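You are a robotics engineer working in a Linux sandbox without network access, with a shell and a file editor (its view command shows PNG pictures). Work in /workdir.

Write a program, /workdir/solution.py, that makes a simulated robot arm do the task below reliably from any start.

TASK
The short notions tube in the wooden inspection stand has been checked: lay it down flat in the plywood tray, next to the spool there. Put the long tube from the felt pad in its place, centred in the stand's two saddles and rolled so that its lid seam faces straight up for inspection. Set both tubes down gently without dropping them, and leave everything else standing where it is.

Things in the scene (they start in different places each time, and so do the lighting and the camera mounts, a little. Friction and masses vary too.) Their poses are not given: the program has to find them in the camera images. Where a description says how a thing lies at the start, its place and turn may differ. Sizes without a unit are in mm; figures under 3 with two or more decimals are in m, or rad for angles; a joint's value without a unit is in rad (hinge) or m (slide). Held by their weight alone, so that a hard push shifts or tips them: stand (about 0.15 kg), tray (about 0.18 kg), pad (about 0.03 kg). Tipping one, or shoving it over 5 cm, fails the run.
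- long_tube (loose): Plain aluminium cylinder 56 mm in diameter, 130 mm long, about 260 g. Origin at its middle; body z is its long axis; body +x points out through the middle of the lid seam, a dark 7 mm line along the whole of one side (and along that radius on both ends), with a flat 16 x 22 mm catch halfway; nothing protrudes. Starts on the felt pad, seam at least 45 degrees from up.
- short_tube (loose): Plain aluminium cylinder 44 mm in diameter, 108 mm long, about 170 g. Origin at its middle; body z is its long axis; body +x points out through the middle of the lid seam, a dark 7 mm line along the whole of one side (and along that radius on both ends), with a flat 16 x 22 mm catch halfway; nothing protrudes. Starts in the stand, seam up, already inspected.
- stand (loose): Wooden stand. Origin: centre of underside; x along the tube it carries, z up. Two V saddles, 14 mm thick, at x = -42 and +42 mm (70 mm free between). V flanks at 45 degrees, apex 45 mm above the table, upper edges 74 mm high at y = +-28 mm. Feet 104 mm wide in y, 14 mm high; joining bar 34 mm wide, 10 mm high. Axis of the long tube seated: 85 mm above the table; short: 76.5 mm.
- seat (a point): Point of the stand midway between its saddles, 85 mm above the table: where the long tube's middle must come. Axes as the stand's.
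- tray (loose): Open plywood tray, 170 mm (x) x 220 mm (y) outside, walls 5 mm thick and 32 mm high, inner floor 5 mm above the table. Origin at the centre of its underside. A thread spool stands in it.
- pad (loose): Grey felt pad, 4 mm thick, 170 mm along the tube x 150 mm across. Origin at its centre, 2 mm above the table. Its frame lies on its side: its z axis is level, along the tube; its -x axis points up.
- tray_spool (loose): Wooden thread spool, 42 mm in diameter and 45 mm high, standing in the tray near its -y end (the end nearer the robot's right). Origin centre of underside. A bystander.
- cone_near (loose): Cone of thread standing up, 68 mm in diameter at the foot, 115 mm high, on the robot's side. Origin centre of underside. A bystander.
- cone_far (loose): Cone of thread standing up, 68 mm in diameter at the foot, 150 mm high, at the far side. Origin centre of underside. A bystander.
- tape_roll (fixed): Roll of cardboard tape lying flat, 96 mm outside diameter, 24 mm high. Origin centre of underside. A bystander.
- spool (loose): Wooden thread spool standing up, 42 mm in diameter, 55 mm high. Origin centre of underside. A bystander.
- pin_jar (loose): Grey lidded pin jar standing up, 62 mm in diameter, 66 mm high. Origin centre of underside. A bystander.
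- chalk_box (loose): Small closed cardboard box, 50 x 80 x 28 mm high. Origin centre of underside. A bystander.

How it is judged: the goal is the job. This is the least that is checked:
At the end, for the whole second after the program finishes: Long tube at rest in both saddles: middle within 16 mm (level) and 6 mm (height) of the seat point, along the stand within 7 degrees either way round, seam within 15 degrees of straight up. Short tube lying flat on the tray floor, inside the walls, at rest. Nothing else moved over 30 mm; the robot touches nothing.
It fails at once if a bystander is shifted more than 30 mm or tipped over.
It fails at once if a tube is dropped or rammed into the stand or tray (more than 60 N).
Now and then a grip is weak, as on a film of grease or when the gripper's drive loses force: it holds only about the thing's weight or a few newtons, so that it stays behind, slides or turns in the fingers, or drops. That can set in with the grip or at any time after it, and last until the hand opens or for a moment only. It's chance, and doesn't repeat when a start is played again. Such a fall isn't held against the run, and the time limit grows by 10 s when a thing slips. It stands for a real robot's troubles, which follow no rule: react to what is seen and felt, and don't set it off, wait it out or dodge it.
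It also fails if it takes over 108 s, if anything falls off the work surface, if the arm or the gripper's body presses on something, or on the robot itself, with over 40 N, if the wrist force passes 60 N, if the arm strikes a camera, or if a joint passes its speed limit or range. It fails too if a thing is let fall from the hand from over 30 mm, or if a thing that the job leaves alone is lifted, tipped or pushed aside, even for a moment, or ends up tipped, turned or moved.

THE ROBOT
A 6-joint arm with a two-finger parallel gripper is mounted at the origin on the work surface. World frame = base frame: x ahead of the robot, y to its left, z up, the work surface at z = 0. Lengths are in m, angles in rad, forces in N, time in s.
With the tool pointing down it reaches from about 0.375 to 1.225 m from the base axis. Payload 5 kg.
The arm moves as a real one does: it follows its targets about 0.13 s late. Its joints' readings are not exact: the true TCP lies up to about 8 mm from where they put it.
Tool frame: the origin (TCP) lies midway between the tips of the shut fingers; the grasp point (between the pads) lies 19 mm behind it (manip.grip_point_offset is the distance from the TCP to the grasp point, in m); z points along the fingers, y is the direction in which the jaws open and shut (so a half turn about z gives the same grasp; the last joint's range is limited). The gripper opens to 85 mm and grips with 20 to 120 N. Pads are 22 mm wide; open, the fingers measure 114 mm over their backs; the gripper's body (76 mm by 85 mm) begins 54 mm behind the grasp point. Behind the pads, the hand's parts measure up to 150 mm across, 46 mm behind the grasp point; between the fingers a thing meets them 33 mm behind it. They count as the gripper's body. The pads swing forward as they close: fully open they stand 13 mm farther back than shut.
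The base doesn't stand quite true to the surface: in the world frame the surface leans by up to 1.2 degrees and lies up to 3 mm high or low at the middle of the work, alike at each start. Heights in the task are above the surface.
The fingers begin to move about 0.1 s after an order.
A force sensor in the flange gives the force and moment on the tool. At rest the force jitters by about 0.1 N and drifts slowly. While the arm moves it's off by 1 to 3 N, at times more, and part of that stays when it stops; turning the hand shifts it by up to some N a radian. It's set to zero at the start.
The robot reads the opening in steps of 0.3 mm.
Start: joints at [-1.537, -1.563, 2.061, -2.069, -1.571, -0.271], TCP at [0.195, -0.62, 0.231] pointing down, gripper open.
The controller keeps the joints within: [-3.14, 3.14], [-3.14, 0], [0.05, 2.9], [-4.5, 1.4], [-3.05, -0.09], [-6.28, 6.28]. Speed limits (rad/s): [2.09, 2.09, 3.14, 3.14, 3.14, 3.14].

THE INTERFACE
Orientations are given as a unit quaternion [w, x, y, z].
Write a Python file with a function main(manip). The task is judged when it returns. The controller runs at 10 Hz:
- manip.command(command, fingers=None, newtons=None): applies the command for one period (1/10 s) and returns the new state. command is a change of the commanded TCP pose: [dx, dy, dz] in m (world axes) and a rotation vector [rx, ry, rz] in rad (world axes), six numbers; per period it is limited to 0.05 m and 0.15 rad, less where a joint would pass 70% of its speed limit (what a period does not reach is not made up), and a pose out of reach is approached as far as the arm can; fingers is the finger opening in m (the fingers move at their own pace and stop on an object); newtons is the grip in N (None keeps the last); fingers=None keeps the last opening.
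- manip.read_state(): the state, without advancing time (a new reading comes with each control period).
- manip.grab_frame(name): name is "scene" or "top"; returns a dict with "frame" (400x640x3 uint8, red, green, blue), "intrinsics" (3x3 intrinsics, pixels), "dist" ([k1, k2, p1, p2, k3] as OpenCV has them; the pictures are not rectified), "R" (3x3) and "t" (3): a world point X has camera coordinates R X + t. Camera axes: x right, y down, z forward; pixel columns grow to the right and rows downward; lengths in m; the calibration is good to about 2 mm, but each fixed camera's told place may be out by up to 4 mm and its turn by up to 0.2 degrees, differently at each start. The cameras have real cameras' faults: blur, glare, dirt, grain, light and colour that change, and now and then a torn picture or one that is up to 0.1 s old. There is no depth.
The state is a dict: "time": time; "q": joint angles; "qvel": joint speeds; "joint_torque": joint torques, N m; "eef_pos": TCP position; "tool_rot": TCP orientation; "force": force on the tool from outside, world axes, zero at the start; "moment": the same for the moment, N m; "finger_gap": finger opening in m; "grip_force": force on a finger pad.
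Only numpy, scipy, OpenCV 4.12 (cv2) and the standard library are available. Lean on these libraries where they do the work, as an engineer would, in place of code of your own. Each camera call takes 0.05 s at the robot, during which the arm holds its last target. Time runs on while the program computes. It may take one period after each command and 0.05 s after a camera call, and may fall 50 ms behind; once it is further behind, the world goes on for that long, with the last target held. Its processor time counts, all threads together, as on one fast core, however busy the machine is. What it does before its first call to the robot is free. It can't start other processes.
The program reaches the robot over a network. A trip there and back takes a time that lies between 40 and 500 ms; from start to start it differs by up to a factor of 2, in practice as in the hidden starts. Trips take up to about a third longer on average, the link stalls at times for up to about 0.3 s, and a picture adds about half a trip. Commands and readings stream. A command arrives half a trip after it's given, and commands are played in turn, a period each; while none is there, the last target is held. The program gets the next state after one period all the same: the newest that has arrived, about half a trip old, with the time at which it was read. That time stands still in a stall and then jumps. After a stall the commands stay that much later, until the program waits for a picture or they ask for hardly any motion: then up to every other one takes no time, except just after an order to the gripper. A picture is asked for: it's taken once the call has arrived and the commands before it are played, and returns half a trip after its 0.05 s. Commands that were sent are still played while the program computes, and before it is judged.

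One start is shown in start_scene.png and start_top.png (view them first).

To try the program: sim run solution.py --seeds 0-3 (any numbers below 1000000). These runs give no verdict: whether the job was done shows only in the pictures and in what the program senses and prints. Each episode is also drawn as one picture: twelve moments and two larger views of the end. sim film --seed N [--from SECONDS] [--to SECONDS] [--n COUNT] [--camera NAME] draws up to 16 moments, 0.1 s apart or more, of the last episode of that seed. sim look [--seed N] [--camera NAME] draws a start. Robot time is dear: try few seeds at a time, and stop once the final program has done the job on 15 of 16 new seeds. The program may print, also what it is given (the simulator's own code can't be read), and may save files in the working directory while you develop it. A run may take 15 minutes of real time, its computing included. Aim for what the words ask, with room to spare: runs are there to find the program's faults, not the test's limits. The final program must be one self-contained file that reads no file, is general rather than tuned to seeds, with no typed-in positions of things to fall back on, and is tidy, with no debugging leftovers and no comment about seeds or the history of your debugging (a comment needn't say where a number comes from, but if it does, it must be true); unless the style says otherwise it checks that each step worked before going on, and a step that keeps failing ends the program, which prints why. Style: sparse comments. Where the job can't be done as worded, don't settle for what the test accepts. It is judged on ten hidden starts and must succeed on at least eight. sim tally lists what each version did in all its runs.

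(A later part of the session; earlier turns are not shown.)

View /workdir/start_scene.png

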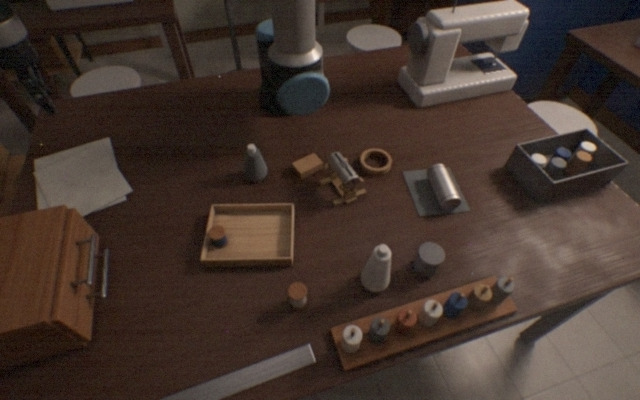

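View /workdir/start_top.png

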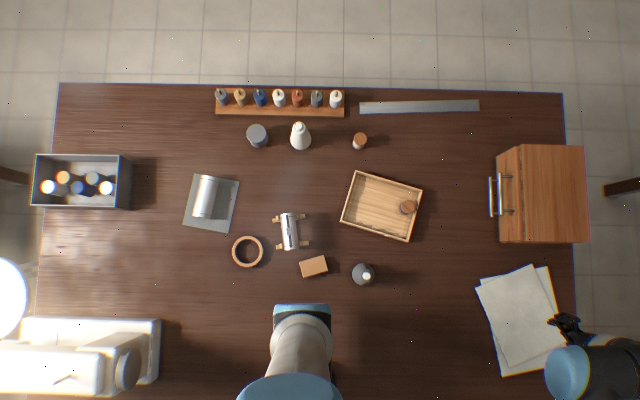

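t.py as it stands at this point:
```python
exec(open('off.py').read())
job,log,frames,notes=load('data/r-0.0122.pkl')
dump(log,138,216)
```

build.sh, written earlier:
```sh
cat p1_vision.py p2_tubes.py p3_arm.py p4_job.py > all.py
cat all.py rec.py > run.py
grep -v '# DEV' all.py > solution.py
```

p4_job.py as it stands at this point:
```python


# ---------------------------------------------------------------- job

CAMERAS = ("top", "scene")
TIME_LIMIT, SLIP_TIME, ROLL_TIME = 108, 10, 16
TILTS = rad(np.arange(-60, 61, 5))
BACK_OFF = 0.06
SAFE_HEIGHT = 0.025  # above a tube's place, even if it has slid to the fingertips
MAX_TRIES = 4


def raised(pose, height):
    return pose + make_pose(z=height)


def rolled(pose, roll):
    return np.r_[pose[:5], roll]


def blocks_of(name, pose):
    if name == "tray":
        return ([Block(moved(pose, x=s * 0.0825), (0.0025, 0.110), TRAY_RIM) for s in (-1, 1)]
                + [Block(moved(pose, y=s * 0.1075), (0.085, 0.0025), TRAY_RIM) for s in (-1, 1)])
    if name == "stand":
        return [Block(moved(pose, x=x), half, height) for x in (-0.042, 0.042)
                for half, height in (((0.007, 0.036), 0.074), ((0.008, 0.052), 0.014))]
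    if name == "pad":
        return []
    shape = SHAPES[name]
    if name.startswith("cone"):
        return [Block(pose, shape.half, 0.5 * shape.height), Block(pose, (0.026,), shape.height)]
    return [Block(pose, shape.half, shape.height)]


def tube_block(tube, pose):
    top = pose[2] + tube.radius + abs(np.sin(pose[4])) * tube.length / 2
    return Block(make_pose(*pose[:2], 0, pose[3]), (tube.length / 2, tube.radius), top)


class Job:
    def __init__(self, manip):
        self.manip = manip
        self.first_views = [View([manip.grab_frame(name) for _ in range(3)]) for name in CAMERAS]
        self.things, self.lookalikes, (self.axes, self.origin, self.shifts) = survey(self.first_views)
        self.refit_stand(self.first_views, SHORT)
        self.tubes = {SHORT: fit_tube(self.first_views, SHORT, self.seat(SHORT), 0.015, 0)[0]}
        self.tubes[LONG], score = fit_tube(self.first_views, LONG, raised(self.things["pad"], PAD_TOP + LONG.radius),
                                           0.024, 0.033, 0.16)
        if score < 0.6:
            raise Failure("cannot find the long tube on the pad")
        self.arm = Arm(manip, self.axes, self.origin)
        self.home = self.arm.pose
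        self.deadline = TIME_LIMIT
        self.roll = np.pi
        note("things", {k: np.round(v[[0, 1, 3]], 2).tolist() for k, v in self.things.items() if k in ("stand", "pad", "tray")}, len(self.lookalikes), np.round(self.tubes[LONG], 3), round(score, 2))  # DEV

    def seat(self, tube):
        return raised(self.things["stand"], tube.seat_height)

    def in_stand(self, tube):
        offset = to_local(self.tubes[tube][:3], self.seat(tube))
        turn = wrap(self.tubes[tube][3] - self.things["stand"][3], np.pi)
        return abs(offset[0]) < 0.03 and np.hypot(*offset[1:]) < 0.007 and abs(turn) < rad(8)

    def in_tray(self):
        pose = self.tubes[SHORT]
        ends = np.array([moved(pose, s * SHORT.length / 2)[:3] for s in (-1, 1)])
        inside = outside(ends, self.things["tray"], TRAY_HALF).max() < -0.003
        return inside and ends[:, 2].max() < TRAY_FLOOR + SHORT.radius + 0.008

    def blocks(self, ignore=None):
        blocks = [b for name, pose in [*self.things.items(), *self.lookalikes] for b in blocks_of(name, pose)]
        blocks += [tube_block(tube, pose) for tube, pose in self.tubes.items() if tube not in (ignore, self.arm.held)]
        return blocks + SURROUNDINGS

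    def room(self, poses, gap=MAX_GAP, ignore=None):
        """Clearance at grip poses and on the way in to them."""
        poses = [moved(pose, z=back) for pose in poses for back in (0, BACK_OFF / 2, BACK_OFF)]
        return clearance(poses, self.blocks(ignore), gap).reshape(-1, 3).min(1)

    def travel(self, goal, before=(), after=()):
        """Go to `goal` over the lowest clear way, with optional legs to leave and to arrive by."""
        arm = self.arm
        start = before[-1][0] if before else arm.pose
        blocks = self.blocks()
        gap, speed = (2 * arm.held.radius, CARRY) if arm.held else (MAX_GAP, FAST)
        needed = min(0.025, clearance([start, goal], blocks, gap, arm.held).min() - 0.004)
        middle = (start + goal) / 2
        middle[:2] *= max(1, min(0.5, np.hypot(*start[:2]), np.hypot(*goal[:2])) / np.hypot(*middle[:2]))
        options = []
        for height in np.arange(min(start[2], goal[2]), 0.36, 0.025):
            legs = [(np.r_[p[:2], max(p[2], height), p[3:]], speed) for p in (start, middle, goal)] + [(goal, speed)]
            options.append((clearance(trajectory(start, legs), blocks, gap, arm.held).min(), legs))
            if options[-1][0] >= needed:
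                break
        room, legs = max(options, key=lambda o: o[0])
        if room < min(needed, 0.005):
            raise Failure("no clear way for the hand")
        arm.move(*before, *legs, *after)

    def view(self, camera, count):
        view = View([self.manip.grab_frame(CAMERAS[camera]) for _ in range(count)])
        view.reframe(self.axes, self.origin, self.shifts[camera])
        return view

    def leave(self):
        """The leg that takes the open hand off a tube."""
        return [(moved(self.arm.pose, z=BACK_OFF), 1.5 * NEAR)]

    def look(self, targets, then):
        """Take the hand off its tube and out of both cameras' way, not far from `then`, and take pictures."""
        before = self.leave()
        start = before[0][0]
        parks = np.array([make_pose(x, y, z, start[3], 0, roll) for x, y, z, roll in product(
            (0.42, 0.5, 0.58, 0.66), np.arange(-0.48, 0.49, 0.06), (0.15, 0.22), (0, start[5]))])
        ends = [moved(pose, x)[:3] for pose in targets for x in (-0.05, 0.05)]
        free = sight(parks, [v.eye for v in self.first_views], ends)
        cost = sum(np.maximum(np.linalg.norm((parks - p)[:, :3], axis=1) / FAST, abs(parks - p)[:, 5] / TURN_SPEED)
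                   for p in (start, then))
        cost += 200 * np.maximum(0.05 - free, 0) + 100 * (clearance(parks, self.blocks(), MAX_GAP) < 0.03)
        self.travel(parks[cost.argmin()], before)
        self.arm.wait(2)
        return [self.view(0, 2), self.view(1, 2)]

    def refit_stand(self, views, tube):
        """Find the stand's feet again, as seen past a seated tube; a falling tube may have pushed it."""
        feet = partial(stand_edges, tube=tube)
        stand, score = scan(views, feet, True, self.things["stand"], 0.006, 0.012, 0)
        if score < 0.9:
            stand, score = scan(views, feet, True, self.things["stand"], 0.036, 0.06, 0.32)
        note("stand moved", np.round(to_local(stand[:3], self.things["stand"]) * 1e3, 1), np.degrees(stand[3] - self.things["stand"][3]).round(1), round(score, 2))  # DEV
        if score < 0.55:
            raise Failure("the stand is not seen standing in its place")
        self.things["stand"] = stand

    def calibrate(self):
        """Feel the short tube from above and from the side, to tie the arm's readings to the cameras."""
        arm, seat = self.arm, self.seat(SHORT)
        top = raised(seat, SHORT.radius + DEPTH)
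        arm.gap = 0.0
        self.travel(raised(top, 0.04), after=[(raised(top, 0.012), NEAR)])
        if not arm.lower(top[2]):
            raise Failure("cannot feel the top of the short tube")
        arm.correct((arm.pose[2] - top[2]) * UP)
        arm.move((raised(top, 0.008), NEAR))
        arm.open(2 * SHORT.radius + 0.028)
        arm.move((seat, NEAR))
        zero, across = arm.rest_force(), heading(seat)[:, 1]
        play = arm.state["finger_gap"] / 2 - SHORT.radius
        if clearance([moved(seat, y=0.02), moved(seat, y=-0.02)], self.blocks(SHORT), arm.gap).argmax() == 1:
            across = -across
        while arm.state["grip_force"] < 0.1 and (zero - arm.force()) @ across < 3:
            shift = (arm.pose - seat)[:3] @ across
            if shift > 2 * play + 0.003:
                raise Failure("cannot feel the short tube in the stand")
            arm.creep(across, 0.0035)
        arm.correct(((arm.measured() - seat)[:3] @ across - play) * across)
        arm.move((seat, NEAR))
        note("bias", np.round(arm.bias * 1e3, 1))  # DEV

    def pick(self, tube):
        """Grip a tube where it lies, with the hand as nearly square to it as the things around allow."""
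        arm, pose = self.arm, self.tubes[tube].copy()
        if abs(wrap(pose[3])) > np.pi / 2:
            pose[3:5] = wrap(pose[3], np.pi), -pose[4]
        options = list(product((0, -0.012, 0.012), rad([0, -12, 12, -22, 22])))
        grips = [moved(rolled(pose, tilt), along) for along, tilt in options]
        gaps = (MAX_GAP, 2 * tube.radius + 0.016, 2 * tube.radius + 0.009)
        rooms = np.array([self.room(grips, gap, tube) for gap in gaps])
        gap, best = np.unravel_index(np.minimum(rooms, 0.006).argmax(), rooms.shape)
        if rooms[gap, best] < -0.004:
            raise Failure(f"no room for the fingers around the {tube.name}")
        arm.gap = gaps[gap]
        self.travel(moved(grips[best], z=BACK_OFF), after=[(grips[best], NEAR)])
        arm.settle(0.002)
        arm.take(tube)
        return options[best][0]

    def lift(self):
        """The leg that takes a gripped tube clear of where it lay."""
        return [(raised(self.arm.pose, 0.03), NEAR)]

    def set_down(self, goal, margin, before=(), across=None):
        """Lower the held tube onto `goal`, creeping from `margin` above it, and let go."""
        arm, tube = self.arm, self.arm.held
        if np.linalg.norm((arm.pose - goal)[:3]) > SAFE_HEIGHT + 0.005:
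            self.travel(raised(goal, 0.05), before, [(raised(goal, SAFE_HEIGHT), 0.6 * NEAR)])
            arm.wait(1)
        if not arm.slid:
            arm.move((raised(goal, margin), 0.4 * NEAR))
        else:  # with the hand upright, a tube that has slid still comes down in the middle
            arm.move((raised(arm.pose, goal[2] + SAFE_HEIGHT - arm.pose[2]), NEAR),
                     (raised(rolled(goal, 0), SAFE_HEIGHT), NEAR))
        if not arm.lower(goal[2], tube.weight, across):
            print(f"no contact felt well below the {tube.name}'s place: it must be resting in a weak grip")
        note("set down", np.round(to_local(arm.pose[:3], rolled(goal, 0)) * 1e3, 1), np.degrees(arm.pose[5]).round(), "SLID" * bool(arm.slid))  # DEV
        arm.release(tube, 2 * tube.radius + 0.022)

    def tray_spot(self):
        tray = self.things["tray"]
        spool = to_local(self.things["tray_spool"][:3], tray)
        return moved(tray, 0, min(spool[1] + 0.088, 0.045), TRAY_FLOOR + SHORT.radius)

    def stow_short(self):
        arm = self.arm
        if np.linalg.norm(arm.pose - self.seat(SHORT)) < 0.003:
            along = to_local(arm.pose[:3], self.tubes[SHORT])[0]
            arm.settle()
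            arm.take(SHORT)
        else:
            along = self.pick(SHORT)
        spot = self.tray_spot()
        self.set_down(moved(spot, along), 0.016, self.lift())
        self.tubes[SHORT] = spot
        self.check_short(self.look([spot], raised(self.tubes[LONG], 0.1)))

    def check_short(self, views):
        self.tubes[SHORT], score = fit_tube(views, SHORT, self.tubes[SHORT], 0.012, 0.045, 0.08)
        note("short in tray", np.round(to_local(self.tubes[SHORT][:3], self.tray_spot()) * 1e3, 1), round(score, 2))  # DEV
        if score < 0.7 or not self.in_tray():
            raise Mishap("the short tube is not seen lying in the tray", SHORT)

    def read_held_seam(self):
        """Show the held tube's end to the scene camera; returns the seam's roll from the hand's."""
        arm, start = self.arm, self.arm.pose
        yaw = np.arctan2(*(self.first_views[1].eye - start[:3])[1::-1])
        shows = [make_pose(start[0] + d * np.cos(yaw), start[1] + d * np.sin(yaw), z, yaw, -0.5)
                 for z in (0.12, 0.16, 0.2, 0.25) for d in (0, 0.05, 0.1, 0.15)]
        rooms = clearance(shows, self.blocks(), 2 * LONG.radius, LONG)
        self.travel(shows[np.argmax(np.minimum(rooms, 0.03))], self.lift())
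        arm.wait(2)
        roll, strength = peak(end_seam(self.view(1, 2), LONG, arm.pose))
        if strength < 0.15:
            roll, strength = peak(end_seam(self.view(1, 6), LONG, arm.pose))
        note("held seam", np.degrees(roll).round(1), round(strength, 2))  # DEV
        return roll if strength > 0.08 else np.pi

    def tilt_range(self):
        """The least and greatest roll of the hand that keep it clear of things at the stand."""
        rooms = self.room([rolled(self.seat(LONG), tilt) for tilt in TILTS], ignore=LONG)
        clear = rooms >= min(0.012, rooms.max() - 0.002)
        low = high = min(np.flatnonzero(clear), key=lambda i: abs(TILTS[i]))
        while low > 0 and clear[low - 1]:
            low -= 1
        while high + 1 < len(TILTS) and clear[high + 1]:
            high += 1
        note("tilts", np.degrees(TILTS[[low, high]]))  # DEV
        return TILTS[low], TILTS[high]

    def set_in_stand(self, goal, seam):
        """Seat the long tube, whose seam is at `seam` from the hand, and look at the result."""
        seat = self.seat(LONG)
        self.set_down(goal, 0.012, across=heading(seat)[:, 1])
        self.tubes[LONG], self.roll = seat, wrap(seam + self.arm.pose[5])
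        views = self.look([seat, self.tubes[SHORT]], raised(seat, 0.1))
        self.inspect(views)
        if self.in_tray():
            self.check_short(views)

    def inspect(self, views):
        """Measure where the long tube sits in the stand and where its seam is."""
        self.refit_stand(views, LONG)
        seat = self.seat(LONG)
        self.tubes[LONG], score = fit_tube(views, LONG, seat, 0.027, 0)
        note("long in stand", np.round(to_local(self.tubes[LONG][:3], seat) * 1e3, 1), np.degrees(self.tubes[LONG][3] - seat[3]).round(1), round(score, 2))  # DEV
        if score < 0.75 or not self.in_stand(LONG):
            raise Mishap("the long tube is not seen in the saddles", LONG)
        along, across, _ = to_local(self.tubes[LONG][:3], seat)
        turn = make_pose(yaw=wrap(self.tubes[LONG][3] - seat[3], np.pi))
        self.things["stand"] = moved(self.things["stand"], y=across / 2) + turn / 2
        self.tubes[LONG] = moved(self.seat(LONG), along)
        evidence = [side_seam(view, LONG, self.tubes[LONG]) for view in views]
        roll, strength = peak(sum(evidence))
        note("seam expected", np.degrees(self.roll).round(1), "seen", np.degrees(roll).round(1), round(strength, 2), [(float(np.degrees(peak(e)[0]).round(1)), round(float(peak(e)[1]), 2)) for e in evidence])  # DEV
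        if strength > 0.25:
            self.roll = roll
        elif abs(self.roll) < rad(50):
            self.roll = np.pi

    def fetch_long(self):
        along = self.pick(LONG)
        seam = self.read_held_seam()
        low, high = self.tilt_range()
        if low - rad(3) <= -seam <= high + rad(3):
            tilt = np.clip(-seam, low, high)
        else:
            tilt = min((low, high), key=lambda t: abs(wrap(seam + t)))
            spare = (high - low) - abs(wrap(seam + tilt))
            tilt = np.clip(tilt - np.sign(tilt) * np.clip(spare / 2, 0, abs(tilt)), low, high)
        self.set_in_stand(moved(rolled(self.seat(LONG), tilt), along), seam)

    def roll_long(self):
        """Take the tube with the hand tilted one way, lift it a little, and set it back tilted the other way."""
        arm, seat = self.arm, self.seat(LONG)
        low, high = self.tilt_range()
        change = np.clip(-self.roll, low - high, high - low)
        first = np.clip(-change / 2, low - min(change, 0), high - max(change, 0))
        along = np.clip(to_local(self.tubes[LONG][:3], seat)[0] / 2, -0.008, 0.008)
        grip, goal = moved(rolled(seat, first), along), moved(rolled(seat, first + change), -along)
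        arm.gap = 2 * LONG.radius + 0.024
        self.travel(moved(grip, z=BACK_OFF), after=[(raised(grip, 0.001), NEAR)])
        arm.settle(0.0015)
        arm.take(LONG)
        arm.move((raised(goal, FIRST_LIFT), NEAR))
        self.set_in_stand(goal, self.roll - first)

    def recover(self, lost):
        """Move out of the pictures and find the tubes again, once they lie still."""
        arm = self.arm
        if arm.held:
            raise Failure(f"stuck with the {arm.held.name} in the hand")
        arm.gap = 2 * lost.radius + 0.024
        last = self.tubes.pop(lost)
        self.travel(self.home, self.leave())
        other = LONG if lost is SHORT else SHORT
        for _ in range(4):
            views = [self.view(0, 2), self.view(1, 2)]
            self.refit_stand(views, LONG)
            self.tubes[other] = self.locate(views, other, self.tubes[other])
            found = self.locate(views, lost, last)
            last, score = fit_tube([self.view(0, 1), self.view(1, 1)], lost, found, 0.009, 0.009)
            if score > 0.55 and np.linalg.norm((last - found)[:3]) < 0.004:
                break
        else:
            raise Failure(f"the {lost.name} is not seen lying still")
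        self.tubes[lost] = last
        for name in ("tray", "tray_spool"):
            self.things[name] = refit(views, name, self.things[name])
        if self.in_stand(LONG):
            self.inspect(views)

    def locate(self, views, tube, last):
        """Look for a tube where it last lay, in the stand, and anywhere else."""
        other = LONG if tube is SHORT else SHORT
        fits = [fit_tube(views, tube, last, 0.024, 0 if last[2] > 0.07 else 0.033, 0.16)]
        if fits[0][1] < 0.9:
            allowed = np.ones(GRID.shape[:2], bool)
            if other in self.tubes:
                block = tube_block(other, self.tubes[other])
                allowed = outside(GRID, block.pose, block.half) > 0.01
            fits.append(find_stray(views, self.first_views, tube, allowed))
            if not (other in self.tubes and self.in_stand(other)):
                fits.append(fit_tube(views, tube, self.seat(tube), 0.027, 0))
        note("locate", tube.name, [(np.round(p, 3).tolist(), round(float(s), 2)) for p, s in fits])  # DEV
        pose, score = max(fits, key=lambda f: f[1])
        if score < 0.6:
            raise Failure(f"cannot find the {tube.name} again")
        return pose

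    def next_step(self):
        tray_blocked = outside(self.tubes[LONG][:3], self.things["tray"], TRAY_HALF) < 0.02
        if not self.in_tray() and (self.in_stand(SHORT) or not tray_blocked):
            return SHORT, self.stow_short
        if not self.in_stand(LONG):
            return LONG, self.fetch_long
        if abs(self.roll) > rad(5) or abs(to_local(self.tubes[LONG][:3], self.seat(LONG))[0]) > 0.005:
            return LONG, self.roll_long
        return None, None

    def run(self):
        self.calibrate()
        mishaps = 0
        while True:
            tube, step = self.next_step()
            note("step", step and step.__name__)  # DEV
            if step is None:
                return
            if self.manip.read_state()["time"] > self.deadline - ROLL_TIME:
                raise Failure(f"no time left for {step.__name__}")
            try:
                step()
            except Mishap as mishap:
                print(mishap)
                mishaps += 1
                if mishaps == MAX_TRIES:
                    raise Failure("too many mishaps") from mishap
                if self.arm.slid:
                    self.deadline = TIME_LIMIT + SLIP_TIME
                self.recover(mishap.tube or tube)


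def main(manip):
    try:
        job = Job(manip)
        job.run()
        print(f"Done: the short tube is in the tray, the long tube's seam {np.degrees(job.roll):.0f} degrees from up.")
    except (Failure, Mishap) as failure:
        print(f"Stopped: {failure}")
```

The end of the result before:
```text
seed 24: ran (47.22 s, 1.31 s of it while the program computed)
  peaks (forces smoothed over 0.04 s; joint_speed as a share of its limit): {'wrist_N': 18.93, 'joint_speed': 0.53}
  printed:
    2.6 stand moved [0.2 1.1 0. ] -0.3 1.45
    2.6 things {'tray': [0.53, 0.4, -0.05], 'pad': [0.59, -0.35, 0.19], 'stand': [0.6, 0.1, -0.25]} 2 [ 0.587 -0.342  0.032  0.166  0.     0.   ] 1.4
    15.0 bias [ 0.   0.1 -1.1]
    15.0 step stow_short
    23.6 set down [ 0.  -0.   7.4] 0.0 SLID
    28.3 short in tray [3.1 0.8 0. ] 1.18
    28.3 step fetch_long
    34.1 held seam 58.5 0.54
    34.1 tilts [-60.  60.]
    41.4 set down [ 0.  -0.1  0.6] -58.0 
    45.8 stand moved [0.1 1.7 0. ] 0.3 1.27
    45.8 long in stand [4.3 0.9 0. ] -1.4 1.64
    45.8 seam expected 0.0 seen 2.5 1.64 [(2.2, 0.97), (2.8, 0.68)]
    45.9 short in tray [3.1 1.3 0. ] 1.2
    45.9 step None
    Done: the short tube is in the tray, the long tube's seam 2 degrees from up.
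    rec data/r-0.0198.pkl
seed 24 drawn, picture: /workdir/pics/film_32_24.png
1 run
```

```bash
cd /workdir && cat > t.py <<'E'
exec(open('off.py').read())
job,log,frames,notes=load('data/r-0.0198.pkl')
dump(log,130,216)
E
python3 t.py | cut -c1-110
```

View /workdir/pics/film_32_24.png

```text
stand moved [0.2 1.1 0. ] -0.3 1.45
things {'tray': [0.53, 0.4, -0.05], 'pad': [0.59, -0.35, 0.19], 'stand': [0.6, 0.1, -0.25]} 2 [ 0.587 -0.342  
130 15.75 [0. 0. 0.] [601.2  98.5  58.5] F [ 0.3 -1.6 -0.1] 44 gap60.3 0.0
131 15.85 [0. 0. 0.] [601.1  98.5  58.5] F [ 0.5 -1.5 -0.1] 37 gap53.5 0.0
132 15.95 [0. 0. 0.] [601.1  98.5  58.5] F [ 0.6 -0.4  0.2] 0 gap46.3 0.1
133 16.05 [0. 0. 0.] [601.3  98.4  58.6] F [-1.6 -2.2  3.9] 0 gap43.1 25.5
134 16.16 [0. 0. 0.] [601.3  98.4  58.6] F [-0.8 -2.3  3.5] 0 gap43.1 25.5
135 16.25 [-0.  -0.   0.5] [601.2  98.5  58.6] F [-1.1 -2.5  3.5] 0 gap43.1 25.5
136 16.35 [-0.  -0.   1.5] [601.2  98.4  58.6] F [-1.  -2.5  3.2] 0 gap43.1 25.5
137 16.45 [-0.  -0.   2.5] [601.2  98.4  58.7] F [ 0.5 -2.  -1.4] 0 gap43.1 25.6
138 16.55 [-0.1 -0.   3.5] [600.9  98.5  59.3] F [ 0.4 -2.  -1.9] 0 gap43.1 25.7
139 16.65 [-0.1 -0.   3.5] [600.9  98.5  61. ] F [-0.  -1.6 -2.7] 0 gap43.1 25.7
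140 16.76 [-0.  -0.   2.5] [600.8  98.5  63.9] F [-0.2 -2.1 -2.3] 0 gap43.1 25.7
141 16.86 [-0.  -0.   1.5] [600.8  98.5  67.2] F [ 0.8 -1.8 -2.2] 0 gap43.1 25.7
142 16.94 [-0.  -0.   0.5] [600.8  98.5  69.8] F [ 0.5 -2.6 -2. ] 0 gap43.1 25.7
143 17.05 [0. 0. 0.] [600.8  98.5  72.4] F [ 0.1 -2.3 -2.2] 0 gap43.1 25.7
144 17.15 [0. 0. 0.] [600.8  98.4  73.7] F [ 0.5 -1.9 -2.4] 0 gap43.1 25.7
145 17.26 [0. 0. 0.] [600.8  98.5  74.2] F [ 0.7 -2.  -2.5] 0 gap43.1 25.7
146 17.36 [-0.  -0.   1.2] [600.7  98.4  74.3] F [ 0.3 -2.  -2.6] 0 gap43.1 25.7
147 17.45 [-0.1 -0.   3.7] [600.7  98.5  74.3] F [ 0.3 -2.1 -2.7] 0 gap43.1 25.7
148 17.55 [-0.1 -0.   6.2] [600.7  98.5  74.8] F [ 0.4 -1.4 -2.6] 0 gap43.1 25.7
149 17.66 [-0.7  2.5  8.1] [600.6  98.5  77. ] F [ 0.1 -1.4 -3.4] 0 gap43.1 25.7
150 17.74 [-1.9  8.   7.4] [600.5  98.4  80.6] F [ 0.6 -1.5 -2.6] 0 gap43.1 25.7
151 17.84 [-3.2 14.1  4.9] [600.3  99.3  86.8] F [ 0.7 -1.8 -2.3] 0 gap43.1 25.7
152 17.94 [-4.6 20.2  2.4] [599.4 103.1  94.2] F [ 1.4 -3.2 -2.4] 0 gap43.1 25.7
153 18.04 [-5.3 23.8  0.5] [597.5 112.  100.9] F [ 0.2 -3.  -2. ] 0 gap43.1 25.7
154 18.15 [-5.5 24.4 -0. ] [593.9 128.3 105.7] F [ 0.4 -2.8 -1.5] 0 gap43.1 25.7
155 18.26 [-5.5 24.4 -0. ] [589.  150.5 108. ] F [ 1.2 -3.1 -2.7] 0 gap43.1 25.7
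156 18.34 [-5.5 24.4 -0. ] [584.6 169.9 108.5] F [-0.3 -1.7 -2.7] 0 gap43.1 25.7
157 18.45 [-5.5 24.4 -0. ] [578.8 195.9 108.7] F [ 0.3 -2.2 -1.7] 0 gap43.1 25.7
158 18.54 [-5.5 24.4 -0. ] [573.8 218.3 108.7] F [ 1.2 -2.1 -1. ] 0 gap43.1 25.7
159 18.65 [-5.5 24.4 -0. ] [567.8 244.6 108.7] F [ 0.4 -1.3 -2.2] 0 gap43.1 25.7
160 18.75 [-5.5 24.4 -0. ] [562.4 269.  108.6] F [ 1.3 -1.6 -1.9] 0 gap43.1 25.7
161 18.85 [-5.5 24.4 -0. ] [556.9 293.4 108.6] F [ 0.3 -1.6 -0.8] 0 gap43.1 25.7
162 18.94 [-4.8 21.5 -3. ] [551.9 315.7 108.6] F [ 0.9 -2.1 -1.2] 0 gap43.1 25.7
163 19.05 [-3.4 15.7 -9. ] [546.  342.1 108.6] F [ 0.6 -2.3 -2.1] 0 gap43.1 25.7
164 19.15 [ -1.9   9.6 -13. ] [540.9 365.4 107.4] F [ 0.9 -2.6 -0.8] 0 gap43.1 25.7
165 19.26 [ -0.5   3.5 -14.7] [536.2 386.6 102.2] F [ 1.9 -1.6 -1.2] 0 gap43.1 25.7
166 19.36 [  0.2   0.2 -13.2] [533.2 400.6  92.4] F [ 0.2 -0.2 -1.6] 0 gap43.1 25.7
167 19.46 [ 0.1  0.  -8.7] [531.5 408.6  79.4] F [ 1.  -0.6 -1.1] 0 gap43.1 25.7
168 19.55 [ 0.1  0.  -5.6] [530.8 411.6  66.8] F [ 0.2 -0.7 -1.6] 0 gap43.1 25.7
169 19.66 [ 0.1  0.  -4.1] [530.7 412.5  54.3] F [ 1.4 -2.  -2.6] 0 gap43.1 25.7
170 19.75 [ 0.   0.  -2.6] [530.7 412.6  46.8] F [ 0.4 -2.4 -1.7] 0 gap43.1 25.7
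171 19.85 [ 0.   0.  -1.1] [530.8 412.7  41.2] F [-0.7 -2.  -2.1] 0 gap43.1 25.7
172 19.96 [ 0.   0.  -0.2] [530.8 412.7  37. ] F [ 0.2 -2.1 -1.7] 0 gap43.1 25.7
173 20.05 [0. 0. 0.] [530.9 412.7  34.9] F [ 1.  -2.5 -2. ] 0 gap43.1 25.7
174 20.15 [ 0.   0.  -0.5] [530.9 412.8  33.9] F [ 0.9 -2.  -1.7] 0 gap43.1 25.7
175 20.26 [ 0.   0.  -1.5] [531.  412.8  33.5] F [ 0.7 -2.5 -1.4] 0 gap43.1 25.7
176 20.36 [ 0.   0.  -2.1] [531.  412.8  33.3] F [ 0.7 -2.5 -1.4] 0 gap43.1 25.7
177 20.44 [ 0.   0.  -2.2] [531.  412.8  32.6] F [ 0.5 -1.9 -1.9] 0 gap43.1 25.7
178 20.54 [ 0.   0.  -1.7] [531.1 412.8  31.1] F [ 0.7 -2.4 -1.6] 0 gap43.1 25.7
179 20.64 [ 0.   0.  -0.7] [531.1 412.8  29.1] F [ 0.7 -2.3 -1.3] 0 gap43.4 15.7
180 20.76 [ 0.   0.  -0.1] [531.1 412.8  26.7] F [ 0.9 -2.1 -2. ] 0 gap42.8 32.5
181 20.86 [0. 0. 0.] [531.1 412.8  25.4] F [ 0.7 -2.7 -2.4] 0 gap42.8 32.5
182 20.94 [0. 0. 0.] [531.1 412.8  24.8] F [ 1.1 -2.9 -1.6] 0 gap42.8 32.5
183 21.03 [0. 0. 0.] [531.1 412.8  24.5] F [ 0.9 -2.5 -1.8] 0 gap42.8 32.5
184 21.12 [0. 0. 0.] [531.1 412.8  24.5] F [ 0.8 -2.5 -1.9] 0 gap42.8 32.5
185 21.12 [ 0.   0.  -0.5] [531.1 412.8  24.5] F [ 0.8 -2.5 -1.9] 0 gap42.8 32.5
186 21.36 [ 0.   0.  -0.5] [531.1 412.8  24.5] F [ 0.8 -2.7 -1.7] 0 gap42.8 32.5
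187 21.46 [ 0.   0.  -0.5] [531.1 412.8  24.5] F [ 0.9 -2.4 -1.8] 0 gap42.8 32.5
188 21.53 [ 0.   0.  -0.4] [531.1 412.8  24.4] F [ 0.9 -2.6 -1.7] 0 gap42.8 32.5
189 21.66 [ 0.   0.  -0.1] [531.1 412.8  23.9] F [ 0.7 -2.5 -1.9] 0 gap42.8 32.5
190 21.74 [ 0.   0.  -0.4] [531.1 412.8  23.5] F [ 0.4 -2.4 -1.8] 0 gap42.8 32.5
191 21.85 [ 0.   0.  -0.4] [531.1 412.8  23. ] F [ 0.7 -2.3 -1.9] 0 gap42.8 32.5
192 21.94 [ 0.   0.  -0.5] [531.1 412.8  22.6] F [ 0.6 -2.2 -2. ] 0 gap42.8 32.5
193 22.06 [ 0.   0.  -0.5] [531.1 412.8  22. ] F [ 1.  -2.3 -1.7] 0 gap42.8 32.5
194 22.14 [ 0.   0.  -0.5] [531.2 412.8  21.7] F [ 0.9 -2.  -1.3] 0 gap42.8 32.5
195 22.26 [ 0.   0.  -0.5] [531.2 412.8  21.2] F [ 1.2 -1.8 -1.9] 0 gap42.8 32.5
196 22.35 [ 0.   0.  -0.5] [531.2 412.8  20.8] F [ 1.2 -1.8 -1.5] 0 gap42.8 32.5
197 22.46 [ 0.   0.  -0.5] [531.2 412.8  20.3] F [ 0.8 -1.6 -1.6] 0 gap42.8 32.5
198 22.55 [ 0.   0.  -0.5] [531.2 412.8  19.9] F [ 0.9 -1.9 -1.5] 0 gap42.8 32.5
199 22.65 [ 0.   0.  -0.5] [531.2 412.8  19.4] F [ 0.8 -1.2 -1.7] 0 gap42.8 32.5
200 22.74 [ 0.   0.  -0.5] [531.2 412.8  19. ] F [ 0.8 -1.7 -1.9] 0 gap42.8 32.5
201 22.86 [ 0.   0.  -0.4] [531.2 412.8  18.5] F [ 0.6 -1.8 -1.9] 0 gap42.8 32.5
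202 22.94 [ 0.   0.  -0.5] [531.2 412.8  18.1] F [ 0.5 -1.9 -1.5] 0 gap42.8 32.5
203 23.05 [ 0.   0.  -0.4] [531.2 412.8  17.6] F [ 0.7 -1.6 -1.7] 0 gap42.8 32.5
204 23.16 [ 0.   0.  -0.5] [531.3 412.8  17.1] F [ 1.1 -1.8 -0.8] 0 gap42.8 32.6
205 23.23 [ 0.   0.  -0.5] [531.3 412.8  16.8] F [ 1.5 -2.   0.1] 0 gap42.8 32.6
206 23.34 [ 0.   0.  -0.3] [531.5 412.8  16.5] F [ 1.6 -2.3  1.7] 0 gap42.8 32.8
207 23.44 [ 0.   0.  -0.4] [531.6 412.9  16.1] F [ 1.6 -2.8  2.9] 0 gap42.8 32.9
208 23.56 [-0.  -0.   1.2] [531.7 412.9  15.7] F [ 1.5 -3.4  4.8] 0 gap42.8 33.1
209 23.65 [0. 0. 0.] [531.8 412.9  15.5] F [ 1.9 -3.9  6.1] 0 gap42.8 33.2
210 23.75 [0. 0. 0.] [531.7 412.9  15.7] F [ 1.1 -2.8  4.6] 0 gap42.8 33.1
211 23.85 [0. 0. 0.] [531.6 412.9  16.1] F [ 1.  -2.6  2.8] 43 gap42.8 33.0
212 23.95 [0. 0. 0.] [531.5 412.9  16.2] F [ 0.9 -2.5  2.6] 45 gap42.8 32.9
213 24.06 [0. 0. 0.] [531.5 412.9  16.2] F [ 0.9 -2.6  2.3] 48 gap42.8 32.9
214 24.16 [0. 0. 0.] [531.4 412.9  16.1] F [ 0.4 -1.9  0.1] 66 gap44.8 0.0
215 24.26 [0. 0. 0.] [531.4 412.9  16.1] F [ 0.7 -1.8  0.3] 66 gap47.8 0.0
```

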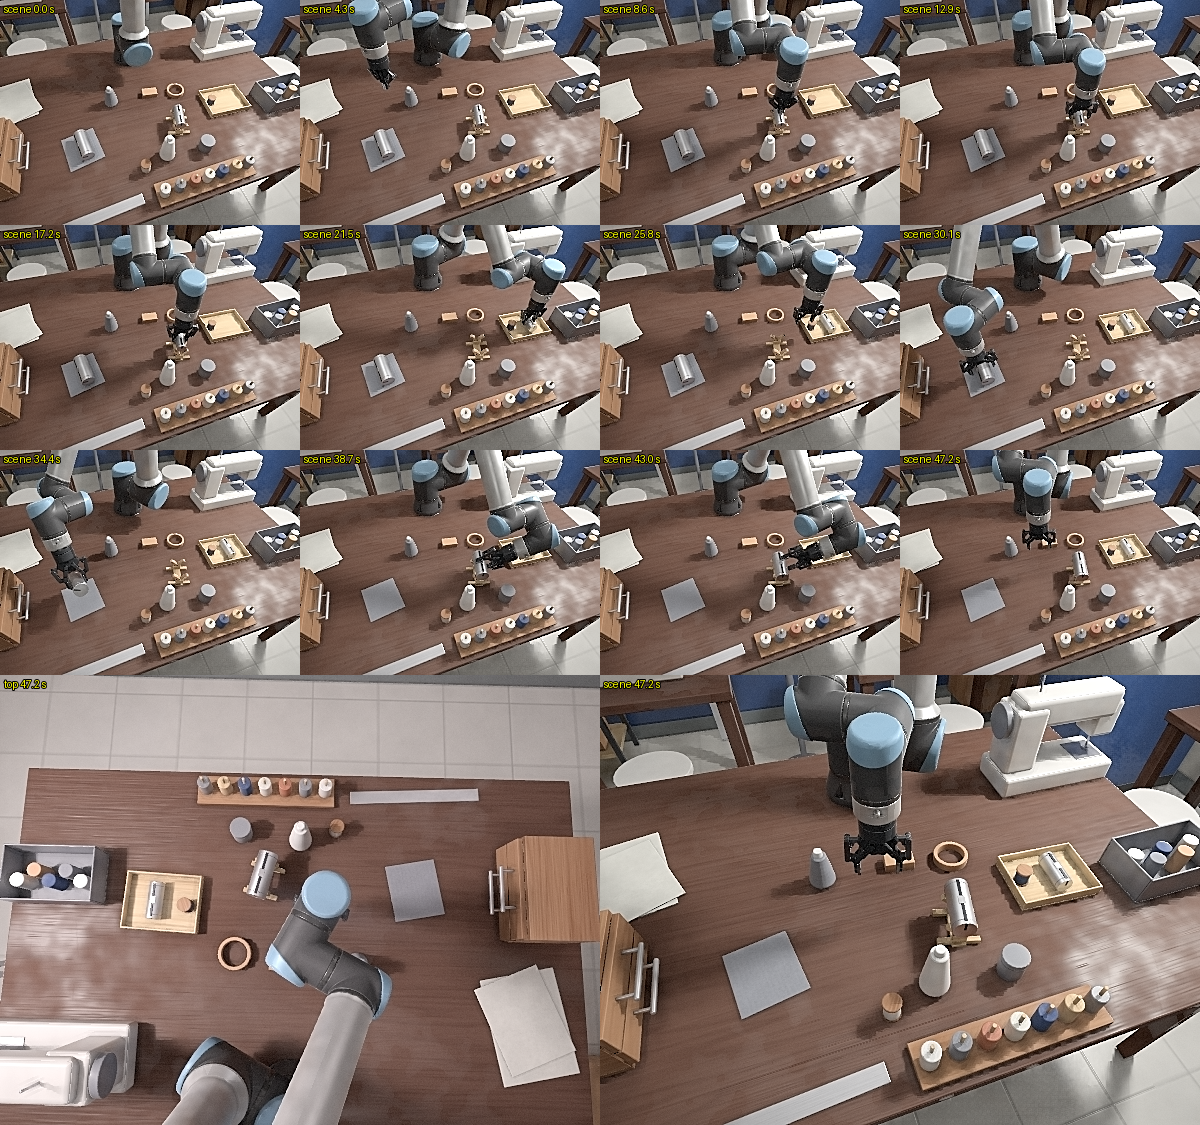

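```bash
cd /workdir && sim run solution.py --seeds 100-103
```

```text
seed 100: ran (65.03 s, 1.13 s of it while the program computed)
  peaks (forces smoothed over 0.04 s; joint_speed as a share of its limit): {'wrist_N': 15.5, 'joint_speed': 0.45}
  printed:
    Done: the short tube is in the tray, the long tube's seam -2 degrees from up.
seed 101: ran (64.83 s, 1.19 s of it while the program computed)
  peaks (forces smoothed over 0.04 s; joint_speed as a share of its limit): {'wrist_N': 17.33, 'joint_speed': 0.4}
  printed:
    Done: the short tube is in the tray, the long tube's seam 0 degrees from up.
seed 102: ran (76.64 s, 1.3 s of it while the program computed)
  peaks (forces smoothed over 0.04 s; joint_speed as a share of its limit): {'wrist_N': 18.22, 'joint_speed': 0.4}
  printed:
    Done: the short tube is in the tray, the long tube's seam -3 degrees from up.
seed 103: ran (62.55 s, 1.15 s of it while the program computed)
  peaks (forces smoothed over 0.04 s; joint_speed as a share of its limit): {'wrist_N': 17.69, 'joint_speed': 0.43}
  printed:
    Done: the short tube is in the tray, the long tube's seam -1 degrees from up.
seed 100 drawn, picture: /workdir/pics/film_36_100.png
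seed 101 drawn, picture: /workdir/pics/film_36_101.png
seed 102 drawn, picture: /workdir/pics/film_36_102.png
seed 103 drawn, picture: /workdir/pics/film_36_103.png
4 run
```

```bash
cd /workdir && cat > ends.py <<'E'
import sys,glob,cv2,numpy as np,os
rows=[]
for s in sys.argv[1:]:
    f=max(glob.glob('pics/film_*_%s.png'%s),key=os.path.getmtime); im=cv2.imread(f)
    first=cv2.resize(im[:225,:300],(600,450),interpolation=cv2.INTER_CUBIC)
    r=np.hstack([first,im[675:,600:],im[675:,:600]])[40:420]; cv2.putText(r,s,(5,30),0,1,(0,255,255),2); rows.append(r)
cv2.imwrite('z.png',np.vstack(rows))
E
python3 ends.py 100 101 102 103
```

View /workdir/z.png

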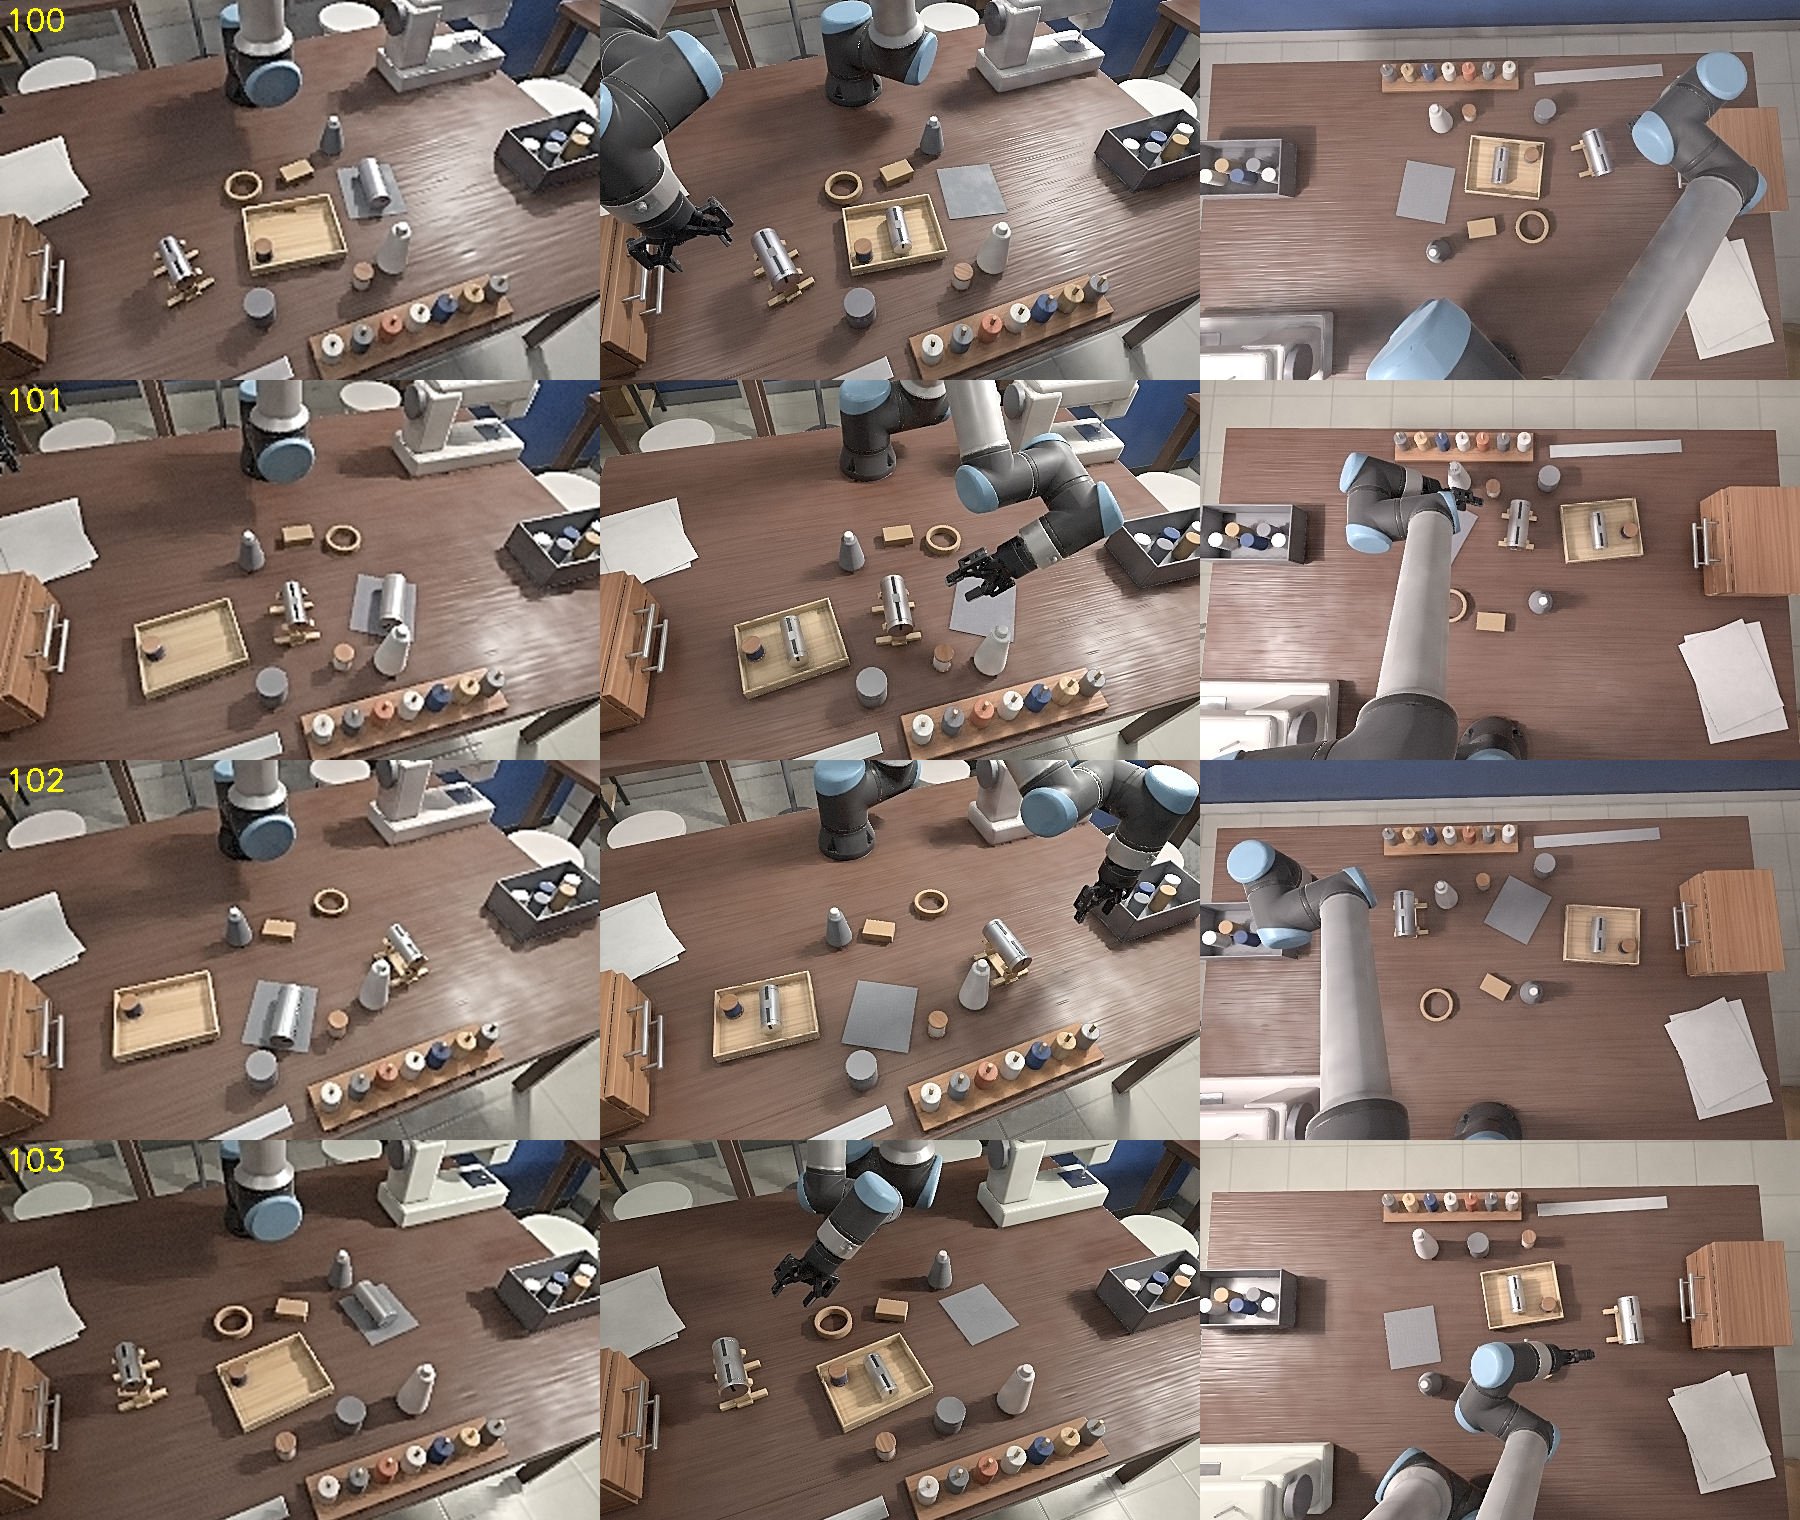

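```bash
cd /workdir && sim run solution.py --seeds 104-107 && python3 ends.py 104 105 106 107
```

View /workdir/z.png

```text
seed 104: ran (77.61 s, 1.38 s of it while the program computed)
  peaks (forces smoothed over 0.04 s; joint_speed as a share of its limit): {'wrist_N': 20.88, 'joint_speed': 0.35}
  printed:
    Done: the short tube is in the tray, the long tube's seam 0 degrees from up.
seed 105: ran (16.37 s, 1.17 s of it while the program computed)
  peaks (forces smoothed over 0.04 s; joint_speed as a share of its limit): {'wrist_N': 1.45, 'joint_speed': 0.29}
  printed:
    Stopped: cannot feel the top of the short tube
seed 106: ran (65.63 s, 1.32 s of it while the program computed)
  peaks (forces smoothed over 0.04 s; joint_speed as a share of its limit): {'wrist_N': 15.04, 'joint_speed': 0.39}
  printed:
    Done: the short tube is in the tray, the long tube's seam 4 degrees from up.
seed 107: ran (88.63 s, 1.41 s of it while the program computed)
  peaks (forces smoothed over 0.04 s; joint_speed as a share of its limit): {'wrist_N': 22.76, 'joint_speed': 0.51}
  printed:
    weak grip on the short tube
    Done: the short tube is in the tray, the long tube's seam 0 degrees from up.
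seed 104 drawn, picture: /workdir/pics/film_40_104.png
seed 105 drawn, picture: /workdir/pics/film_40_105.png
seed 106 drawn, picture: /workdir/pics/film_40_106.png
seed 107 drawn, picture: /workdir/pics/film_40_107.png
4 run
```

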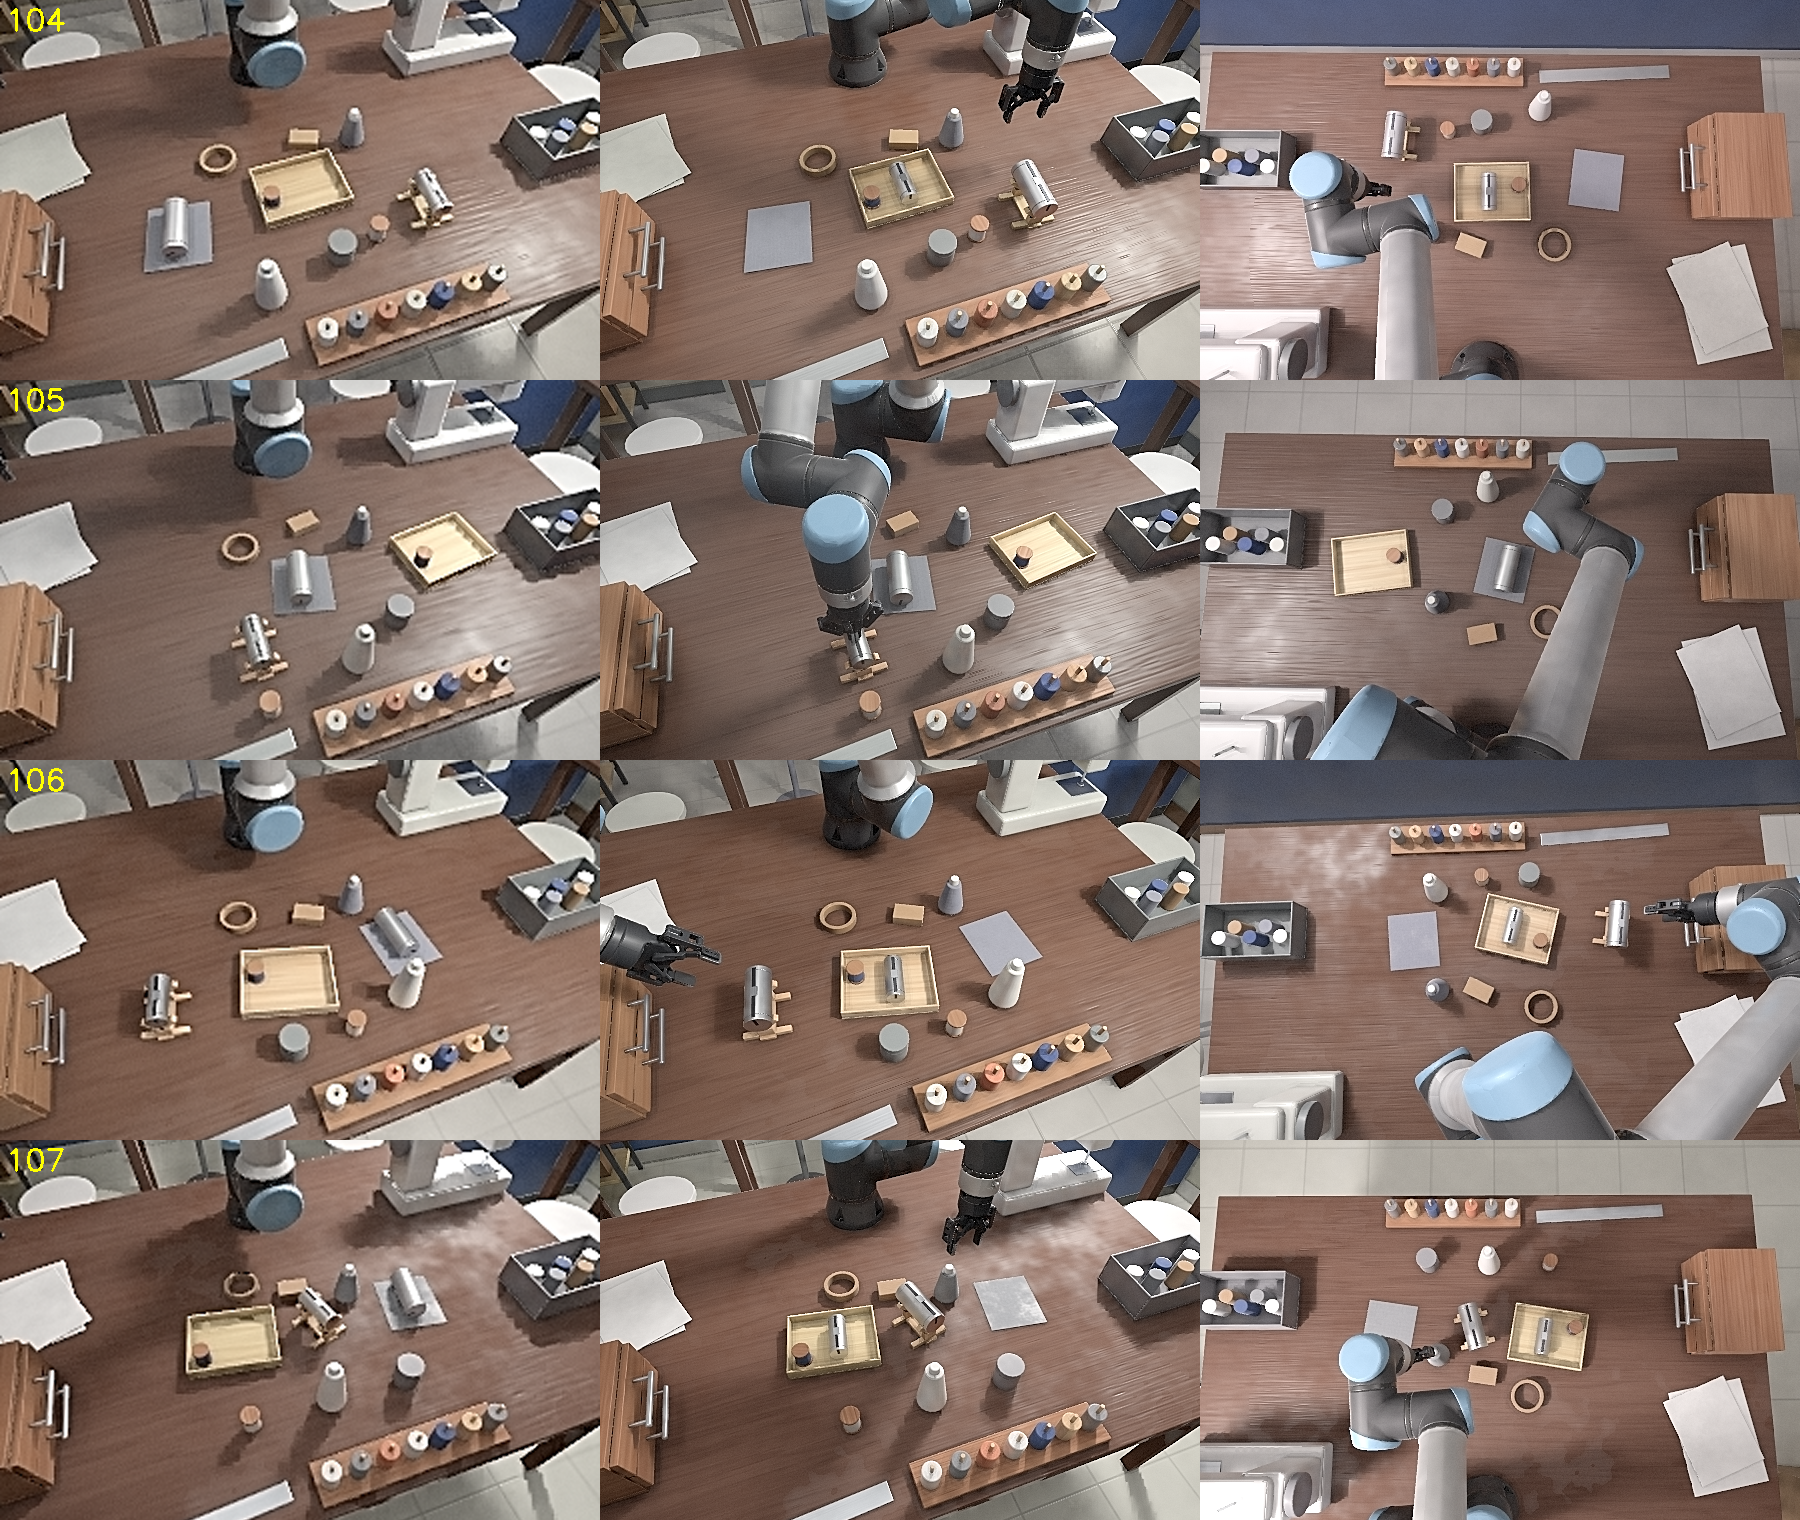

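```bash
cd /workdir && sed -i 's/if not arm.lower(top\[2\]):/if not arm.lower(top[2], depth=0.03):/' p4_job.py && sh build.sh && sim run run.py --seeds 105
```

```text
seed 105: ran (103.22 s, 1.21 s of it while the program computed)
  peaks (forces smoothed over 0.04 s; joint_speed as a share of its limit): {'wrist_N': 18.61, 'joint_speed': 0.38}
  printed:
    2.8 stand moved [-0.2  0.8  0. ] 0.0 1.41
    2.8 things {'tray': [0.54, 0.36, 0.14], 'pad': [0.53, -0.03, -0.22], 'stand': [0.69, -0.18, 0.03]} 0 [ 0.527 -0.039  0.032 -0.236  0.     0.   ] 1.52
    21.3 bias [ -0.1   2.2 -16.5]
    21.3 step stow_short
    weak grip on the short tube
    weak grip on the short tube
    49.4 set down [0. 0. 4.] 0.0 
    53.8 short in tray [ 8.2 -1.6  0. ] 1.45
    53.8 step fetch_long
    59.8 held seam 167.8 0.45
    59.8 tilts [-60.  60.]
    67.9 set down [ 0.  -1.1 -1.5] -54.0 
    72.6 stand moved [1.3 3.2 0. ] 0.9 1.3
    72.6 long in stand [-4.8 -0.8  0. ] -1.1 1.46
    72.6 seam expected 113.9 seen -60.4 0.09 [(-61.6, 0.07), (-49.5, 0.03)]
    72.7 short in tray [ 8.2 -1.6  0. ] 1.47
    72.7 step roll_long
    72.7 tilts [-60.  60.]
    83.7 set down [0.  0.  1.5] -57.0 
    88.5 stand moved [-0.5  1.3  0. ] -1.1 1.3
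    88.5 long in stand [ 2.7 -0.7  0. ] 0.3 1.34
    88.5 seam expected 0.0 seen 5.9 0.91 [(5.2, 0.53), (6.7, 0.39)]
    88.6 short in tray [ 8.2 -1.6  0. ] 1.47
    88.6 step roll_long
    88.6 tilts [-60.  60.]
    97.7 set down [0.  0.  1.2] -3.0 
    101.8 stand moved [0.5 0.5 0. ] 0.3 1.29
    101.8 long in stand [-0.5 -1.5  0. ] -0.6 1.41
    101.8 seam expected 0.0 seen -0.3 0.96 [(-1.3, 0.54), (0.7, 0.44)]
    101.8 short in tray [ 8.4 -1.7  0. ] 1.48
    101.8 step None
    Done: the short tube is in the tray, the long tube's seam -0 degrees from up.
    rec data/r-0.0167.pkl
seed 105 drawn, picture: /workdir/pics/film_41_105.png
1 run
```

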